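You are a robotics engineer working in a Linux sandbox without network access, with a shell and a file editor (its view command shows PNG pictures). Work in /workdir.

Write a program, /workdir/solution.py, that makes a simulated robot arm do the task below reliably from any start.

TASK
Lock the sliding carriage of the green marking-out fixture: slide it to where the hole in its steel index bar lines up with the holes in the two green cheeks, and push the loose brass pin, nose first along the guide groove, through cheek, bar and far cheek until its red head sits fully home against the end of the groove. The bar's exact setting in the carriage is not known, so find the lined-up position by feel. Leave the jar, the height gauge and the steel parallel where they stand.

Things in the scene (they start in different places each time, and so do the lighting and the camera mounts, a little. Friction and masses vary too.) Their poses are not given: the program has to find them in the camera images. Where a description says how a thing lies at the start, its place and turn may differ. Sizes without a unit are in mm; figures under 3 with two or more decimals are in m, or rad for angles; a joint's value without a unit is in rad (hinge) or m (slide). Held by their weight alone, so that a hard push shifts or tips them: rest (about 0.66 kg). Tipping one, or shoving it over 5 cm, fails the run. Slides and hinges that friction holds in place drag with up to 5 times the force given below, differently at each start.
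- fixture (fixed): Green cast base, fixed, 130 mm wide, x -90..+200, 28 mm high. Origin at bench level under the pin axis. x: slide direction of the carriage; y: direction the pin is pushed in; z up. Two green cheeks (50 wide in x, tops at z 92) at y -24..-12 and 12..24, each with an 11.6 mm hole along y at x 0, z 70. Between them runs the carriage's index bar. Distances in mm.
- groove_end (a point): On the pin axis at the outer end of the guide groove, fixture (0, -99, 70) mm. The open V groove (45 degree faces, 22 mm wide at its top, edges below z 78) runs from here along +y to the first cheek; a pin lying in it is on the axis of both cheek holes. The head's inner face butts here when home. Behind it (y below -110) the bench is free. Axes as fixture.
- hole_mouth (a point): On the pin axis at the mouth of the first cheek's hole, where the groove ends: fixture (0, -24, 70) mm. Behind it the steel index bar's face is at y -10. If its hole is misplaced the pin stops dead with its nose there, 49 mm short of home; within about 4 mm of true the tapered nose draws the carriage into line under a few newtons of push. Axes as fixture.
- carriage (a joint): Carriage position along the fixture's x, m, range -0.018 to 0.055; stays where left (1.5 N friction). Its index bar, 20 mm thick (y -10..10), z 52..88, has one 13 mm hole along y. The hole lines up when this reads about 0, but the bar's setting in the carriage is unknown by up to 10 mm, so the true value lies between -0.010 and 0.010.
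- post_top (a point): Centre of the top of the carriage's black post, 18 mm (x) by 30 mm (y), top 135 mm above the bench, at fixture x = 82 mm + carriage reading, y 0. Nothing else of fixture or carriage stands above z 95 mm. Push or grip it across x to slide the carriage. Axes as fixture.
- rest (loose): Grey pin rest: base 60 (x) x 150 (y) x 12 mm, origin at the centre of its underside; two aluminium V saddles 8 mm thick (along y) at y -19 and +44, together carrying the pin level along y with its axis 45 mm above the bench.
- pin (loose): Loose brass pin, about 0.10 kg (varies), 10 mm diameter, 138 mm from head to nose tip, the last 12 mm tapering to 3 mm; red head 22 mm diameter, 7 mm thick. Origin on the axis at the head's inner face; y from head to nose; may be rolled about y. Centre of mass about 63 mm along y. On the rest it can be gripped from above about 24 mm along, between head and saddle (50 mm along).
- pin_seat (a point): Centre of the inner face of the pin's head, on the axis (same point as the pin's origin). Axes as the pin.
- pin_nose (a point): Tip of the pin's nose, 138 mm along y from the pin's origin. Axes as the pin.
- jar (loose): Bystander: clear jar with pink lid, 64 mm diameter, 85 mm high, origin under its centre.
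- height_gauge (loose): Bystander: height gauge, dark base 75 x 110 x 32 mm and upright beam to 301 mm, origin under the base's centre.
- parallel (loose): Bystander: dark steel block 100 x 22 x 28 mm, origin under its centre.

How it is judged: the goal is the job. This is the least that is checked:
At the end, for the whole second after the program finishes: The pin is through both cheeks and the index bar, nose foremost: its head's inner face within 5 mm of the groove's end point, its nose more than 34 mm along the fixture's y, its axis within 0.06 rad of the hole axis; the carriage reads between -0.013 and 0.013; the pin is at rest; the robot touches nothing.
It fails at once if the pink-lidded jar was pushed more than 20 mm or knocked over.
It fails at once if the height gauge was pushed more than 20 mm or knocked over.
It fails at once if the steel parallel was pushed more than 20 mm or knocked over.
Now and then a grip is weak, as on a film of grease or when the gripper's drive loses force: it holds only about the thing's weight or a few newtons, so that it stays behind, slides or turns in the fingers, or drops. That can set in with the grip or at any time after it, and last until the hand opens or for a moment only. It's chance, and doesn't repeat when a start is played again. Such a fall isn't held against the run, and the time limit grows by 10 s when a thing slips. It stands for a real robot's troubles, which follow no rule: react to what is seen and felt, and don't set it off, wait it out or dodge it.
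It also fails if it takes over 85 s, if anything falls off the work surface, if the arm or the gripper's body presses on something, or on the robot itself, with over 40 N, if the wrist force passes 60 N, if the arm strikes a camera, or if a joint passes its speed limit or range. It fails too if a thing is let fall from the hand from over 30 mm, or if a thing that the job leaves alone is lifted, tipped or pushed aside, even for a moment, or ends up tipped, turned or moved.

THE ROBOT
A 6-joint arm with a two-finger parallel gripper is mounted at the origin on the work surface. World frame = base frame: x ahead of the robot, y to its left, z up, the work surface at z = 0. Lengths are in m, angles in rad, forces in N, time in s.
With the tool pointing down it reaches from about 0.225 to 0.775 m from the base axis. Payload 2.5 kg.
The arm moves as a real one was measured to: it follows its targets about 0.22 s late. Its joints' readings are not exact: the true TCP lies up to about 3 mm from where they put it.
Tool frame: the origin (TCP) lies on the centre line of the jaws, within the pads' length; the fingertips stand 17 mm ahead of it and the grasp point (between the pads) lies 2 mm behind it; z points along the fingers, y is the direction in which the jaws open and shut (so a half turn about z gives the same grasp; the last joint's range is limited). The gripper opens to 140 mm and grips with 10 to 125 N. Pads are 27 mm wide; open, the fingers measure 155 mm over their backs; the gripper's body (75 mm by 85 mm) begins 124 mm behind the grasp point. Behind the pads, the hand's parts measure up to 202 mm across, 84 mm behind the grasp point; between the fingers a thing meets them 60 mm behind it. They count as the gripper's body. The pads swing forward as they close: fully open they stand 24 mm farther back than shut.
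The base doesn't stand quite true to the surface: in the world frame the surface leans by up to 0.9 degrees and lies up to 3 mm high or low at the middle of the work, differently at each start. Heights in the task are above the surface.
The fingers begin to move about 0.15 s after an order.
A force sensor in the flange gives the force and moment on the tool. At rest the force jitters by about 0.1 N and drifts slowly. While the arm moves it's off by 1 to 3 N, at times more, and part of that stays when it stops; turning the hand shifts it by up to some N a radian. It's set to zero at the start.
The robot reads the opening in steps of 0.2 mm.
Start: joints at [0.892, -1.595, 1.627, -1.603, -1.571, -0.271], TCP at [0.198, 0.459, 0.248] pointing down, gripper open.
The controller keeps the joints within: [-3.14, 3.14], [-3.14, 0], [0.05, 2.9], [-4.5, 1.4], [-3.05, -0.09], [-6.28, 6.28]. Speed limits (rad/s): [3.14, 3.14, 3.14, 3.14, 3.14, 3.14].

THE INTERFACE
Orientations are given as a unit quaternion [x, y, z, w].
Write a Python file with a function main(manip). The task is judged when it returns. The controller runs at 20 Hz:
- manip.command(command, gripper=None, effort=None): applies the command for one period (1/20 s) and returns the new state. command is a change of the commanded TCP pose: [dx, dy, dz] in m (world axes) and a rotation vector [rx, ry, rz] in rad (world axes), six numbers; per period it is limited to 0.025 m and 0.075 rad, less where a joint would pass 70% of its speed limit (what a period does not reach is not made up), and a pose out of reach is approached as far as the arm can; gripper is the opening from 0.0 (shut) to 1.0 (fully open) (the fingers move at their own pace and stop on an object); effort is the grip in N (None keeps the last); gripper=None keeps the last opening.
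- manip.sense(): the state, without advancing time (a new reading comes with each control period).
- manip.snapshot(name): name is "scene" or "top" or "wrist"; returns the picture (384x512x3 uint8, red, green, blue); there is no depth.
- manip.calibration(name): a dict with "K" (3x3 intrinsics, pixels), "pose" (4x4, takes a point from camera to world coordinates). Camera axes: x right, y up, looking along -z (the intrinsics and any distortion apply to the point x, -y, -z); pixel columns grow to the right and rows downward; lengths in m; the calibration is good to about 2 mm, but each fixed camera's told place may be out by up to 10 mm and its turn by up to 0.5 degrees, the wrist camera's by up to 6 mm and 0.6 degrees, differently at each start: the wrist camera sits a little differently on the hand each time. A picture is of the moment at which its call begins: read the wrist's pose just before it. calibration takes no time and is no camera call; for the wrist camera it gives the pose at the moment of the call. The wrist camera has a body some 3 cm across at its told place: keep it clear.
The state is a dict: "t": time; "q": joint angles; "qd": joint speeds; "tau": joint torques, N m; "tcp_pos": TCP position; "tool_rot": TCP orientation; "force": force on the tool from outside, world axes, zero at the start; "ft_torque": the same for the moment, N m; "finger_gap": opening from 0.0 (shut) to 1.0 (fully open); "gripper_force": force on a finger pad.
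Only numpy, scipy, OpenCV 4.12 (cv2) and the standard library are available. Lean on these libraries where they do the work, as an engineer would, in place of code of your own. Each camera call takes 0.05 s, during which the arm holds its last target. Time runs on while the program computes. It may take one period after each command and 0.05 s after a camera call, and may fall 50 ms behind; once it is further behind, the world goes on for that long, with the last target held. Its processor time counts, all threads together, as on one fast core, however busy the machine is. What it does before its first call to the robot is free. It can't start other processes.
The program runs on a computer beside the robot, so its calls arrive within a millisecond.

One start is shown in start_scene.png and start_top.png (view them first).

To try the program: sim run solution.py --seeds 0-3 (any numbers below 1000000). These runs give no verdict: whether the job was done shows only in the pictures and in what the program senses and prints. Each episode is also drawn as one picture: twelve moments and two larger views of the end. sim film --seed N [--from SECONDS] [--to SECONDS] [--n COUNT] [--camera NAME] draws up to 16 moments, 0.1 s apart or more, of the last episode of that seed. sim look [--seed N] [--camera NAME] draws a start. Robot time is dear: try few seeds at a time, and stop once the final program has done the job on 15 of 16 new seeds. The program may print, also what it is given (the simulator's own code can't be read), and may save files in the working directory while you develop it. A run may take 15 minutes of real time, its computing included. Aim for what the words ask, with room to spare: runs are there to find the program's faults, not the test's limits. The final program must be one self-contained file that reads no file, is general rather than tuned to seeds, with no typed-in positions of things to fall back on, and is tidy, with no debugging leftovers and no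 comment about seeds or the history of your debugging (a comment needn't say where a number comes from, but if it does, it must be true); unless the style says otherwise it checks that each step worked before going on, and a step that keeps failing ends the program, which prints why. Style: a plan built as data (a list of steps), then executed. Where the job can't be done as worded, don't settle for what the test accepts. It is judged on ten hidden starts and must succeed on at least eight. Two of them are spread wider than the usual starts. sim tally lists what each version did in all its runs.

View /workdir/start_scene.png

View /workdir/start_top.png

```bash
cd /workdir; ls -la; sim --help; sim run --help; sim look --help; sim film --help; nproc; python3 -c "import cv2,scipy;print(cv2.__version__,scipy.__version__)"
```

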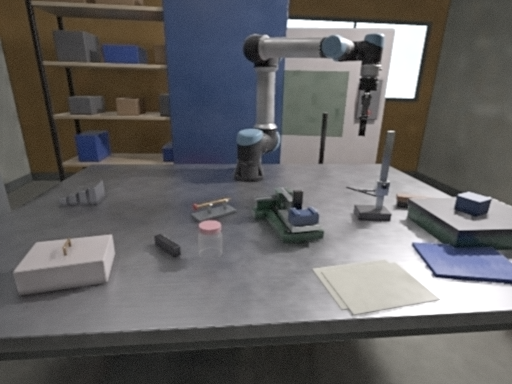

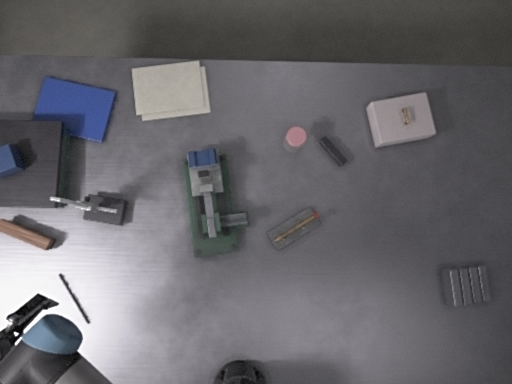

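```text
total 496
drwxr-xr-x  3 agent agent   4096 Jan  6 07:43 .
drwxr-xr-x 23 root  root    4096 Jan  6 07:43 ..
drwxr-xr-x  2 agent agent   4096 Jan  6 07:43 pics
-rw-r--r--  1 agent agent 259737 Jan  1  1970 start_scene.png
-rw-r--r--  1 agent agent 230886 Jan  1  1970 start_top.png
usage: sim [-h] {run,look,film,tally} ...

positional arguments:
  {run,look,film,tally}

options:
  -h, --help            show this help message and exit
usage: sim run [-h] [--seeds SEEDS] [--film] program

positional arguments:
  program

options:
  -h, --help     show this help message and exit
  --seeds SEEDS
  --film
usage: sim look [-h] [--seed SEED] [--camera CAMERA]

options:
  -h, --help       show this help message and exit
  --seed SEED
  --camera CAMERA
usage: sim film [-h] [--seed SEED] [--from START] [--to STOP] [--n N]
                [--camera CAMERA]

options:
  -h, --help       show this help message and exit
  --seed SEED
  --from START
  --to STOP
  --n N
  --camera CAMERA
4
4.12.0 1.16.1
```

```bash
cd /workdir; for s in 0 1 2 3 4 5 6 7 8 9 10 11; do sim look --seed $s --camera top; done; sim look --seed 0 --camera wrist; ls pics
```

```text
picture: /workdir/pics/look_1.png
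picture: /workdir/pics/look_2.png
picture: /workdir/pics/look_3.png
picture: /workdir/pics/look_4.png
picture: /workdir/pics/look_5.png
picture: /workdir/pics/look_6.png
picture: /workdir/pics/look_7.png
picture: /workdir/pics/look_8.png
picture: /workdir/pics/look_9.png
picture: /workdir/pics/look_10.png
picture: /workdir/pics/look_11.png
picture: /workdir/pics/look_12.png
picture: /workdir/pics/look_13.png
look_1.png
look_10.png
look_11.png
look_12.png
look_13.png
look_2.png
look_3.png
look_4.png
look_5.png
look_6.png
look_7.png
look_8.png
look_9.png
```

```bash
cd /workdir; python3 -c "
import cv2,numpy as np
im=[cv2.imread(f'pics/look_{i}.png') for i in range(1,13)]
print(im[0].shape)
cv2.imwrite('m.png',np.vstack([np.hstack(im[i*3:i*3+3]) for i in range(4)]))"
```

View /workdir/m.png

View /workdir/pics/look_13.png

```text
(384, 512, 3)
```

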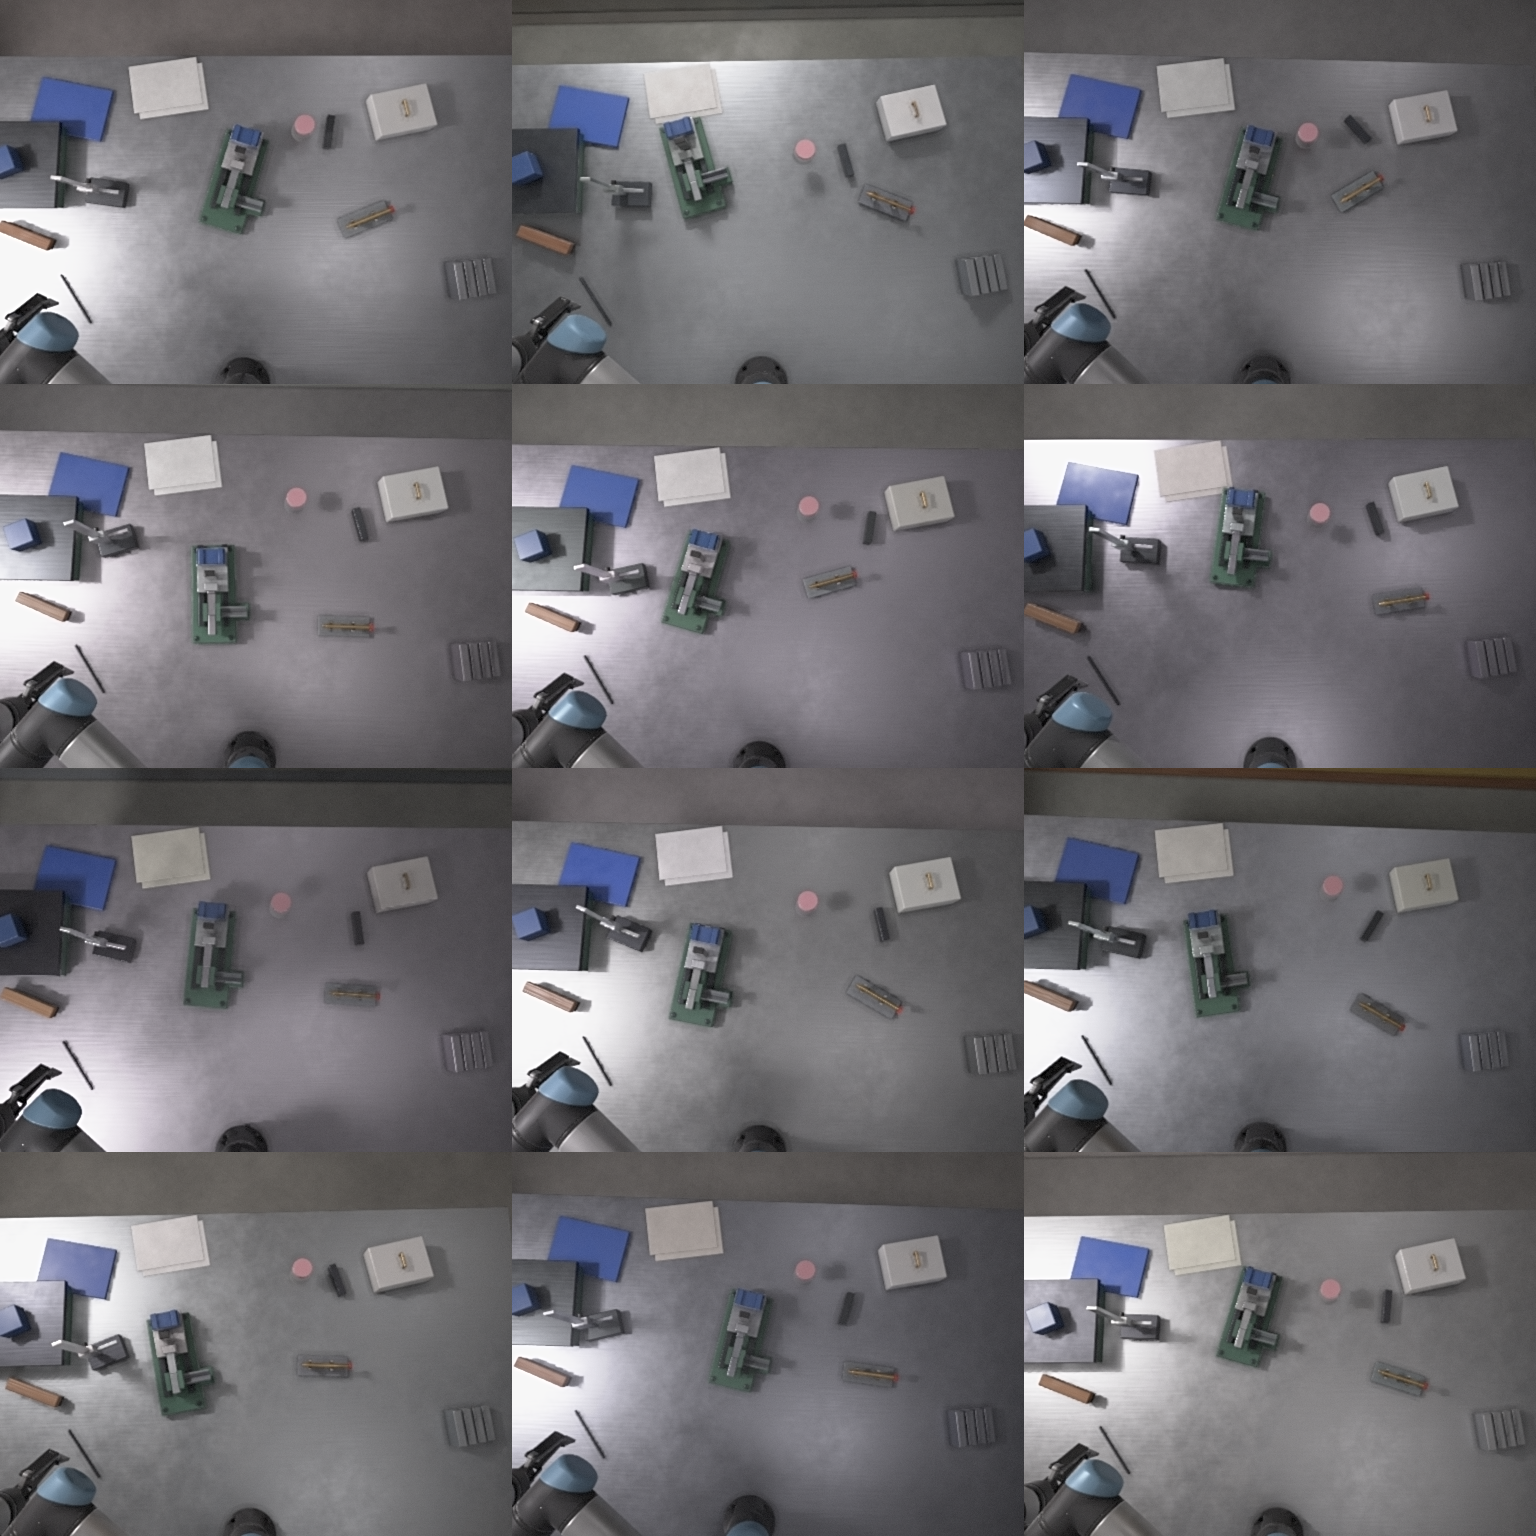

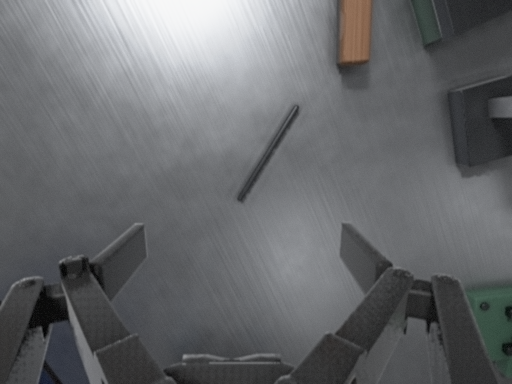

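```bash
cd /workdir; mkdir -p d; cat > e0.py <<'E'
import numpy as np, cv2, pickle
from scipy.spatial.transform import Rotation as R
np.set_printoptions(precision=4,suppress=True)
def main(m):
    s=m.sense(); print(s)
    for n in ('scene','top','wrist'): print(n,m.calibration(n))
    c=m.calibration('wrist'); T=np.eye(4); T[:3,:3]=R.from_quat(s['tool_rot']).as_matrix(); T[:3,3]=s['tcp_pos']
    print(T); print(np.linalg.inv(T)@np.array(c['pose']))
E
sim run e0.py --seeds 0
```

```text
seed 0: ran (1.3 s)
  peaks (forces smoothed over 0.04 s; joint_speed as a share of its limit): {'wrist_N': 0.05, 'joint_speed': 0.0}
  printed:
    {'t': 0.0, 'q': array([ 0.8917, -1.5945,  1.6272, -1.6035, -1.5708, -0.2713]), 'qd': array([ 0.0004, -0.0003, -0.0006, -0.0005, -0.0008, -0.0001]), 'tau': array([ -0.0222, -22.8086, -23.6876,  -2.6333,  -0.0136,   0.0031]), 'tcp_pos': array([0.1983, 0.459 , 0.2482]), 'tool_rot': array([0.8356, 0.5493, 0.    , 0.    ]), 'force': array([0., 0., 0.]), 'ft_torque': array([-0.    , -0.0006,  0.0003]), 'gripper_force': 0.0, 'finger_gap': 0.9997499999999999}
    scene {'K': array([[304.193 ,   0.    , 258.6768],
           [  0.    , 304.193 , 190.4919],
           [  0.    ,   0.    ,   1.    ]]), 'pose': array([[ 0.1022, -0.3819,  0.9185,  1.4049],
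           [ 0.9946,  0.0236, -0.1009, -0.1095],
           [ 0.0168,  0.9239,  0.3823,  0.4632],
           [ 0.    ,  0.    ,  0.    ,  1.    ]])}
    top {'K': array([[417.2687,   0.    , 252.8362],
           [  0.    , 417.2687, 185.7651],
           [  0.    ,   0.    ,   1.    ]]), 'pose': array([[-0.0102,  0.9918, -0.1272,  0.4119],
           [-0.9999, -0.0109, -0.0054, -0.0352],
           [-0.0067,  0.1271,  0.9919,  1.2391],
           [ 0.    ,  0.    ,  0.    ,  1.    ]])}
    wrist {'K': array([[291.9299,   0.    , 254.433 ],
           [  0.    , 291.9299, 193.9589],
           [  0.    ,   0.    ,   1.    ]]), 'pose': array([[ 0.918 ,  0.3858,  0.0921,  0.2384],
           [-0.3967,  0.8923,  0.2157,  0.527 ],
           [ 0.0011, -0.2345,  0.9721,  0.4543],
           [ 0.    ,  0.    ,  0.    ,  1.    ]])}
    [[ 0.3966  0.918   0.      0.1983]
     [ 0.918  -0.3966  0.      0.459 ]
     [ 0.      0.     -1.      0.2482]
     [ 0.      0.      0.      1.    ]]
    [[-0.0001  0.9721  0.2345  0.0783]
     [ 1.      0.0003 -0.001   0.0099]
     [-0.0011  0.2345 -0.9721 -0.2061]
     [ 0.      0.      0.      1.    ]]
1 run
```

```bash
cd /workdir; python3 -c "
import cv2,numpy as np
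im=[cv2.resize(cv2.imread(f'pics/look_{i}.png')[90:280,140:420],None,fx=3,fy=3,interpolation=cv2.INTER_CUBIC) for i in (1,2,6,7)]
cv2.imwrite('m.png',np.vstack([np.hstack(im[i*2:i*2+2]) for i in range(2)]))
o=[]
for i in range(1,13):
  a=cv2.imread(f'pics/look_{i}.png'); f=cv2.GaussianBlur(a.astype(np.float32),(0,0),.8); b,g,r=cv2.split(f); s=b+g+r+30
  o.append(np.clip(np.dstack([(np.minimum(r,g)-b)/s*2000,(g-np.maximum(r,b))/s*3000,(r-np.maximum(g,b))/s*1000]),0,255).astype(np.uint8))
cv2.imwrite('m2.png',np.vstack([np.hstack(o[i*3:i*3+3]) for i in range(4)]))
"
```

View /workdir/m.png

View /workdir/m2.png

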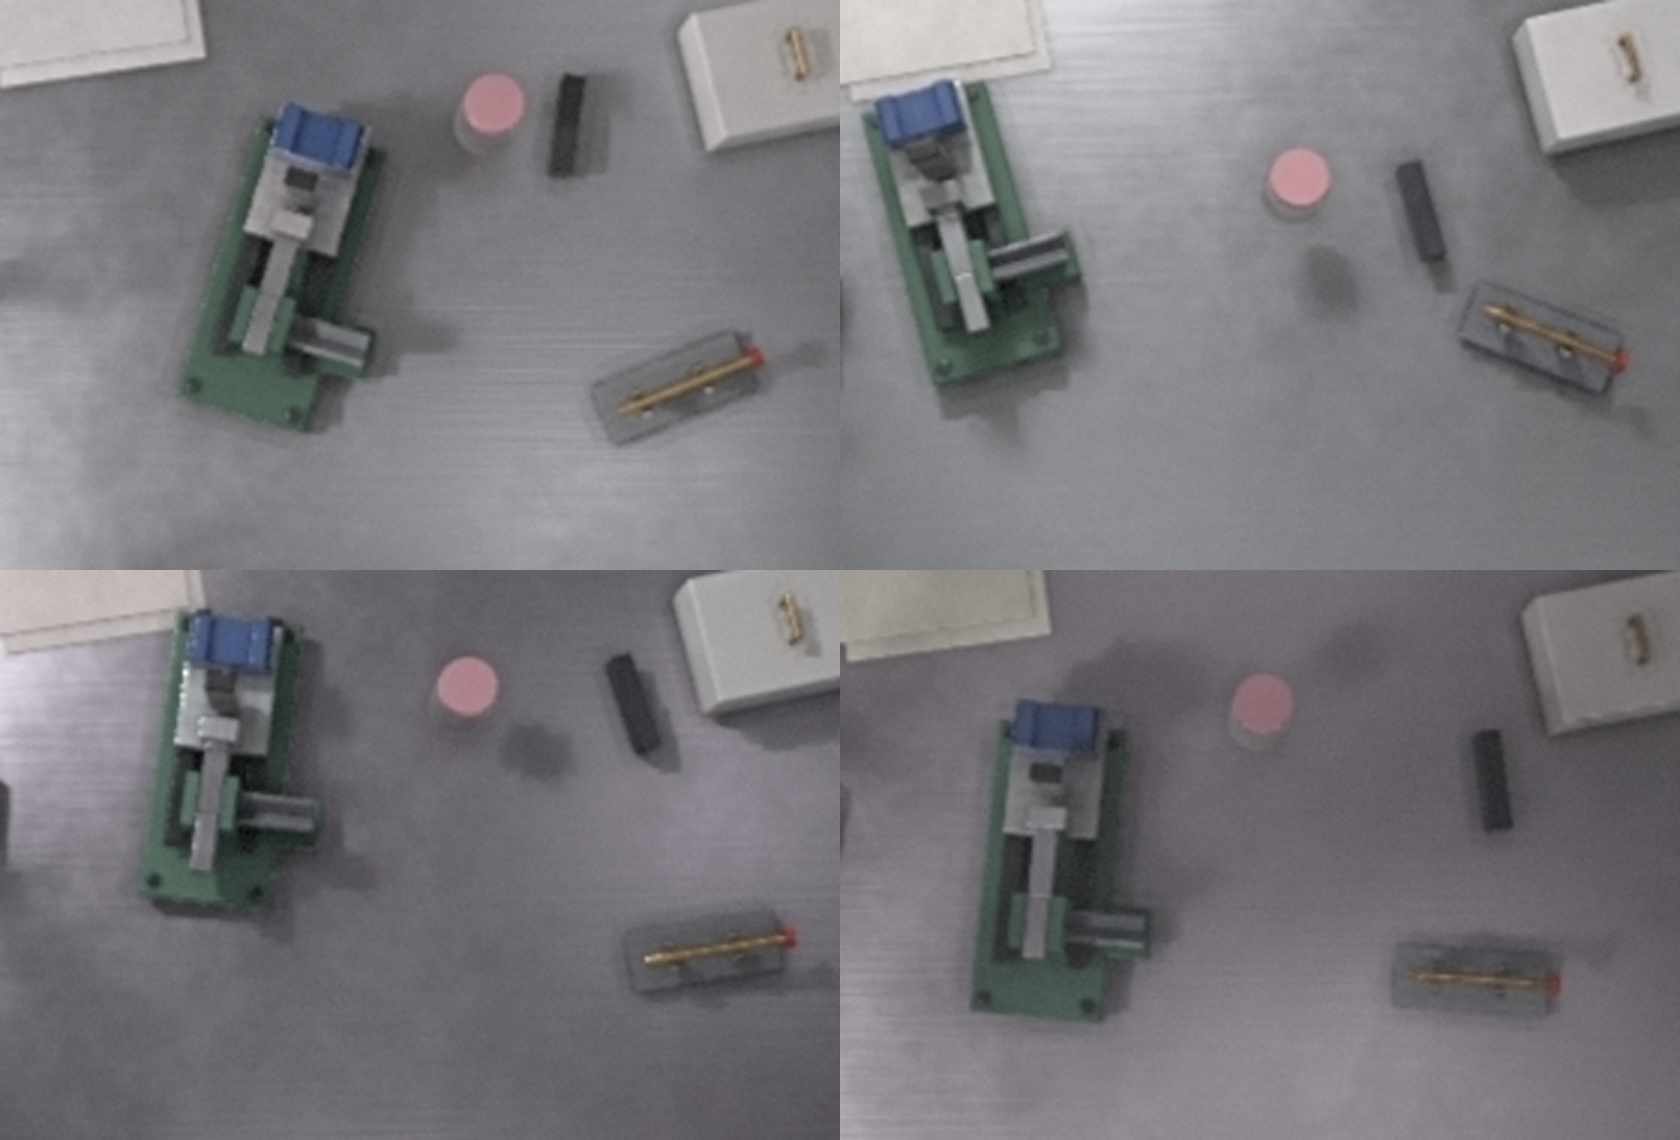

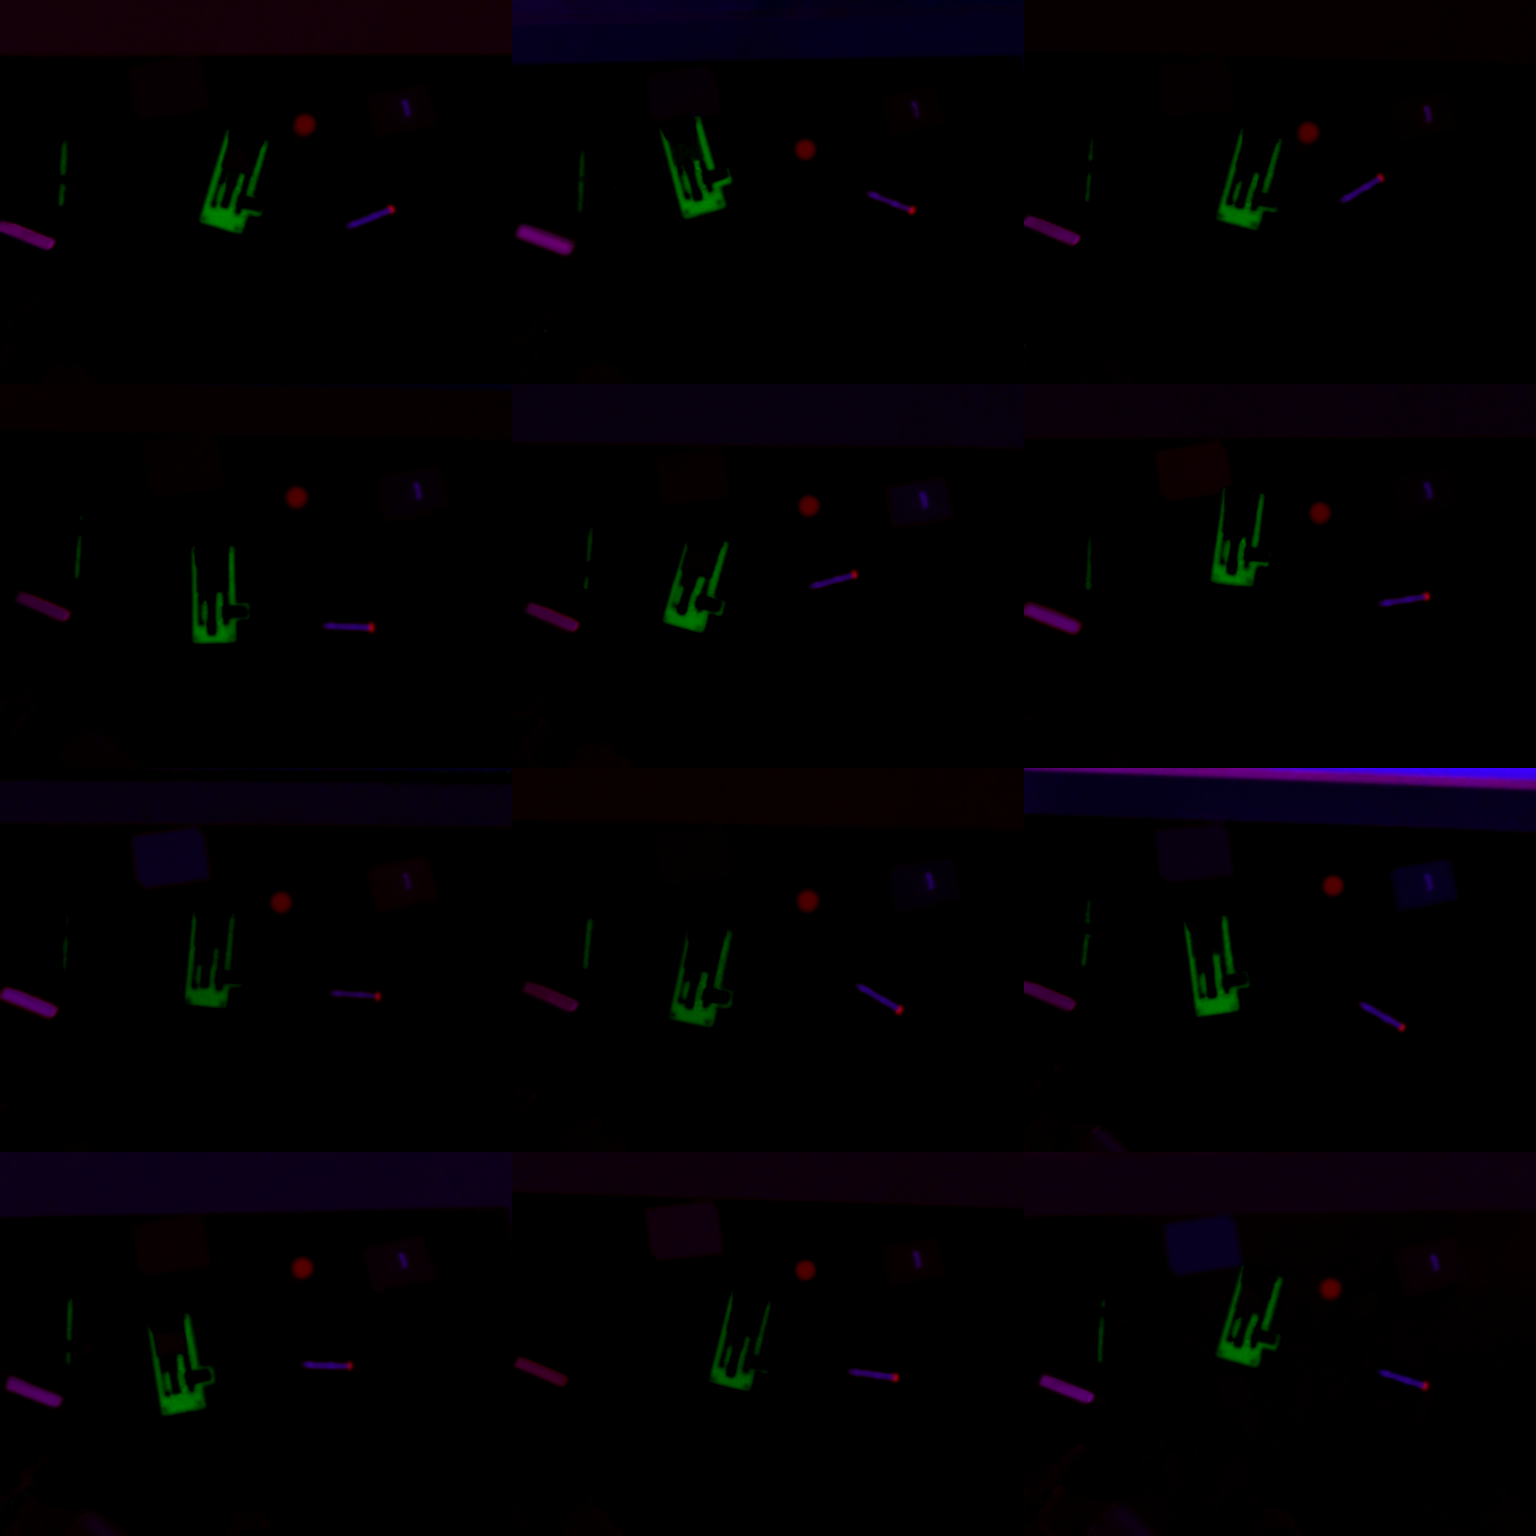

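```bash
cd /workdir; cat > e1.py <<'E'
import numpy as np, cv2, pickle, time
from scipy.spatial.transform import Rotation as R
np.set_printoptions(precision=4,suppress=True)
def proj(c,P):
    T=c['pose'];p=(np.asarray(P)-T[:3,3])@T[:3,:3]*[1,-1,-1]; p=p@c['K'].T; return p[...,:2]/p[...,2:]
def back(c,uv,z):
    uv=np.atleast_2d(uv);d=np.c_[uv,np.ones(len(uv))]@np.linalg.inv(c['K']).T*[1,-1,-1]@c['pose'][:3,:3].T;o=c['pose'][:3,3]
    return o+d*((z-o[2])/d[:,2:])
def cols(im):
    r,g,b=cv2.split(cv2.GaussianBlur(im.astype(np.float32),(0,0),.8)); s=r+g+b+30
    return (g-np.maximum(r,b))/s,(np.minimum(r,g)-b)/s,(r-np.maximum(g,b))/s
def coarse(im,c):
    G,Y,Rd=cols(im)
    n,l,st,_=cv2.connectedComponentsWithStats(cv2.dilate((G>.015).astype(np.uint8),np.ones((5,5))))
    k=1+np.argmax(st[1:,4]); v,u=np.nonzero((l==k)&(G>.015)); P=back(c,np.c_[u,v],.028)[:,:2]
    (cx,cy),(w,h),a=cv2.minAreaRect(P.astype(np.float32)); a=np.radians(a)+(np.pi/2 if h>w else 0)
    ex=np.array([np.cos(a),np.sin(a)])
    if (P.mean(0)-[cx,cy])@ex>0: ex=-ex
    ey=np.array([-ex[1],ex[0]]); o=ex*(np.percentile(P@ex,.5)+.09)+ey*(np.percentile(P@ey,99.5)-.065)
    n,l,st,ce=cv2.connectedComponentsWithStats((Rd>.11).astype(np.uint8))
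    v,u=np.nonzero(Y>.025); B=back(c,np.c_[u,v],.045)[:,:2]; best=None
    for k in range(1,n):
        if st[k,4]>70: continue
        h=back(c,ce[k],.045)[0,:2]; d=B-h; r=np.linalg.norm(d,axis=1); d=d[(r>.03)&(r<.14)]
        if best is None or len(d)>best[0]: best=(len(d),h,d.mean(0)/np.linalg.norm(d.mean(0)))
    return o,ex,ey,best[1],best[2]
def down(x): return R.from_matrix(np.array([[x[0],x[1],0],[x[1],-x[0],0],[0,0,-1]]).T)
def main(m):
    s=m.sense(); cur=[s['tcp_pos'].copy(),R.from_quat(s['tool_rot'])]; D=[]; L=[]
    def cmd(*a,**k):
        s=m.command(*a,**k); L.append((s,cur[0].copy())); return s
    def go(p,r,g=None,v=.35,w=12):
        dp=np.array(p)-cur[0]; dr=(r*cur[1].inv()).as_rotvec(); n=int(max(8,np.linalg.norm(dp)/v*20*1.57,np.linalg.norm(dr)/1.2*20*1.57))
        for f in np.diff((1-np.cos(np.linspace(0,np.pi,n+1)))/2): cur[0]=cur[0]+dp*f; cmd(np.r_[dp,dr]*f,g)
        cur[1]=r
        for i in range(w): s=cmd(np.zeros(6))
        print(round(s['t'],2),'err',s['tcp_pos']-cur[0],s['force'],s['finger_gap'])
    def snap(n,tag):
        s=m.sense(); c=m.calibration(n); im=m.snapshot(n); D.append(dict(tag=tag,s=s,c=c,im=im)); return im,c
    im,c=snap('top','top'); snap('scene','scene'); snap('wrist','start')
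    o,ex,ey,h,d=coarse(im,c); print(o,ex,h,d)
    F=lambda x,y,z:np.r_[o+ex*x+ey*y,z]; r=down(ey)
    go(cur[0]+[0,-.05,.09],cur[1],w=0)
    go(F(0,-.06,.33),r,w=0)
    go(F(.04,-.06,.22),r); snap('wrist','f1')
    go(F(.04,-.06,.165),r); snap('wrist','f2')
    go(F(.11,0,.18),r,.35); snap('wrist','post')
    go(F(0,-.13,.18),r,0,w=0)
    go(F(0,-.13,.11),r,0); snap('wrist','f3')
    go(F(0,-.13,.18),r,.35,w=0)
    go(np.r_[h+d*.027,.16],down(d),w=0)
    go(np.r_[h+d*.027,.11],down(d)); snap('wrist','pin'); snap('top','top2');snap('scene','scene2')
    pickle.dump((D,L,(o,ex,ey,h,d)),open('d/e1_%d.pkl'%int(o[0]*1e4),'wb'))
E
sim run e1.py --seeds 0,1,6 | cut -c1-200; ls d
```

```text
seed 0: stopped at 0.60 s: the program stopped with an error, or used up its computing time (0.6 s)
  peaks (forces smoothed over 0.04 s; joint_speed as a share of its limit): {'wrist_N': 1.68, 'joint_speed': 0.2}
  printed:
    Traceback (most recent call last):
      File "/workdir/e1.py", line 43, in main
        go(cur[0]+[0,-.05,.09],cur[1],w=0)
        ~~^^^^^^^^^^^^^^^^^^^^^^^^^^^^^^^^
      File "/workdir/e1.py", line 37, in go
        print(round(s['t'],2),'err',s['tcp_pos']-cur[0],s['force'],s['finger_gap'])
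                    ^
    UnboundLocalError: cannot access local variable 's' where it is not associated with a value
    [0.5322 0.0419] [ 0.957  -0.2902] [ 0.494  -0.4241] [-0.3533  0.9355]
seed 1: stopped at 0.60 s: the program stopped with an error, or used up its computing time (0.6 s)
  peaks (forces smoothed over 0.04 s; joint_speed as a share of its limit): {'wrist_N': 1.64, 'joint_speed': 0.2}
  printed:
    Traceback (most recent call last):
      File "/workdir/e1.py", line 43, in main
        go(cur[0]+[0,-.05,.09],cur[1],w=0)
        ~~^^^^^^^^^^^^^^^^^^^^^^^^^^^^^^^^
      File "/workdir/e1.py", line 37, in go
        print(round(s['t'],2),'err',s['tcp_pos']-cur[0],s['force'],s['finger_gap'])
                    ^
    UnboundLocalError: cannot access local variable 's' where it is not associated with a value
    [0.5697 0.194 ] [0.9639 0.2663] [ 0.4771 -0.4323] [0.3904 0.9207]
seed 6: stopped at 0.60 s: the program stopped with an error, or used up its computing time (0.6 s)
  peaks (forces smoothed over 0.04 s; joint_speed as a share of its limit): {'wrist_N': 1.66, 'joint_speed': 0.2}
  printed:
    Traceback (most recent call last):
      File "/workdir/e1.py", line 43, in main
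        go(cur[0]+[0,-.05,.09],cur[1],w=0)
        ~~^^^^^^^^^^^^^^^^^^^^^^^^^^^^^^^^
      File "/workdir/e1.py", line 37, in go
        print(round(s['t'],2),'err',s['tcp_pos']-cur[0],s['force'],s['finger_gap'])
                    ^
    UnboundLocalError: cannot access local variable 's' where it is not associated with a value
    [0.5028 0.0944] [ 0.998  -0.0631] [ 0.4471 -0.3928] [0.0687 0.9976]
seed 0 drawn, picture: /workdir/pics/film_4_0.png
seed 1 drawn, picture: /workdir/pics/film_4_1.png
seed 6 drawn, picture: /workdir/pics/film_4_6.png
3 run
```

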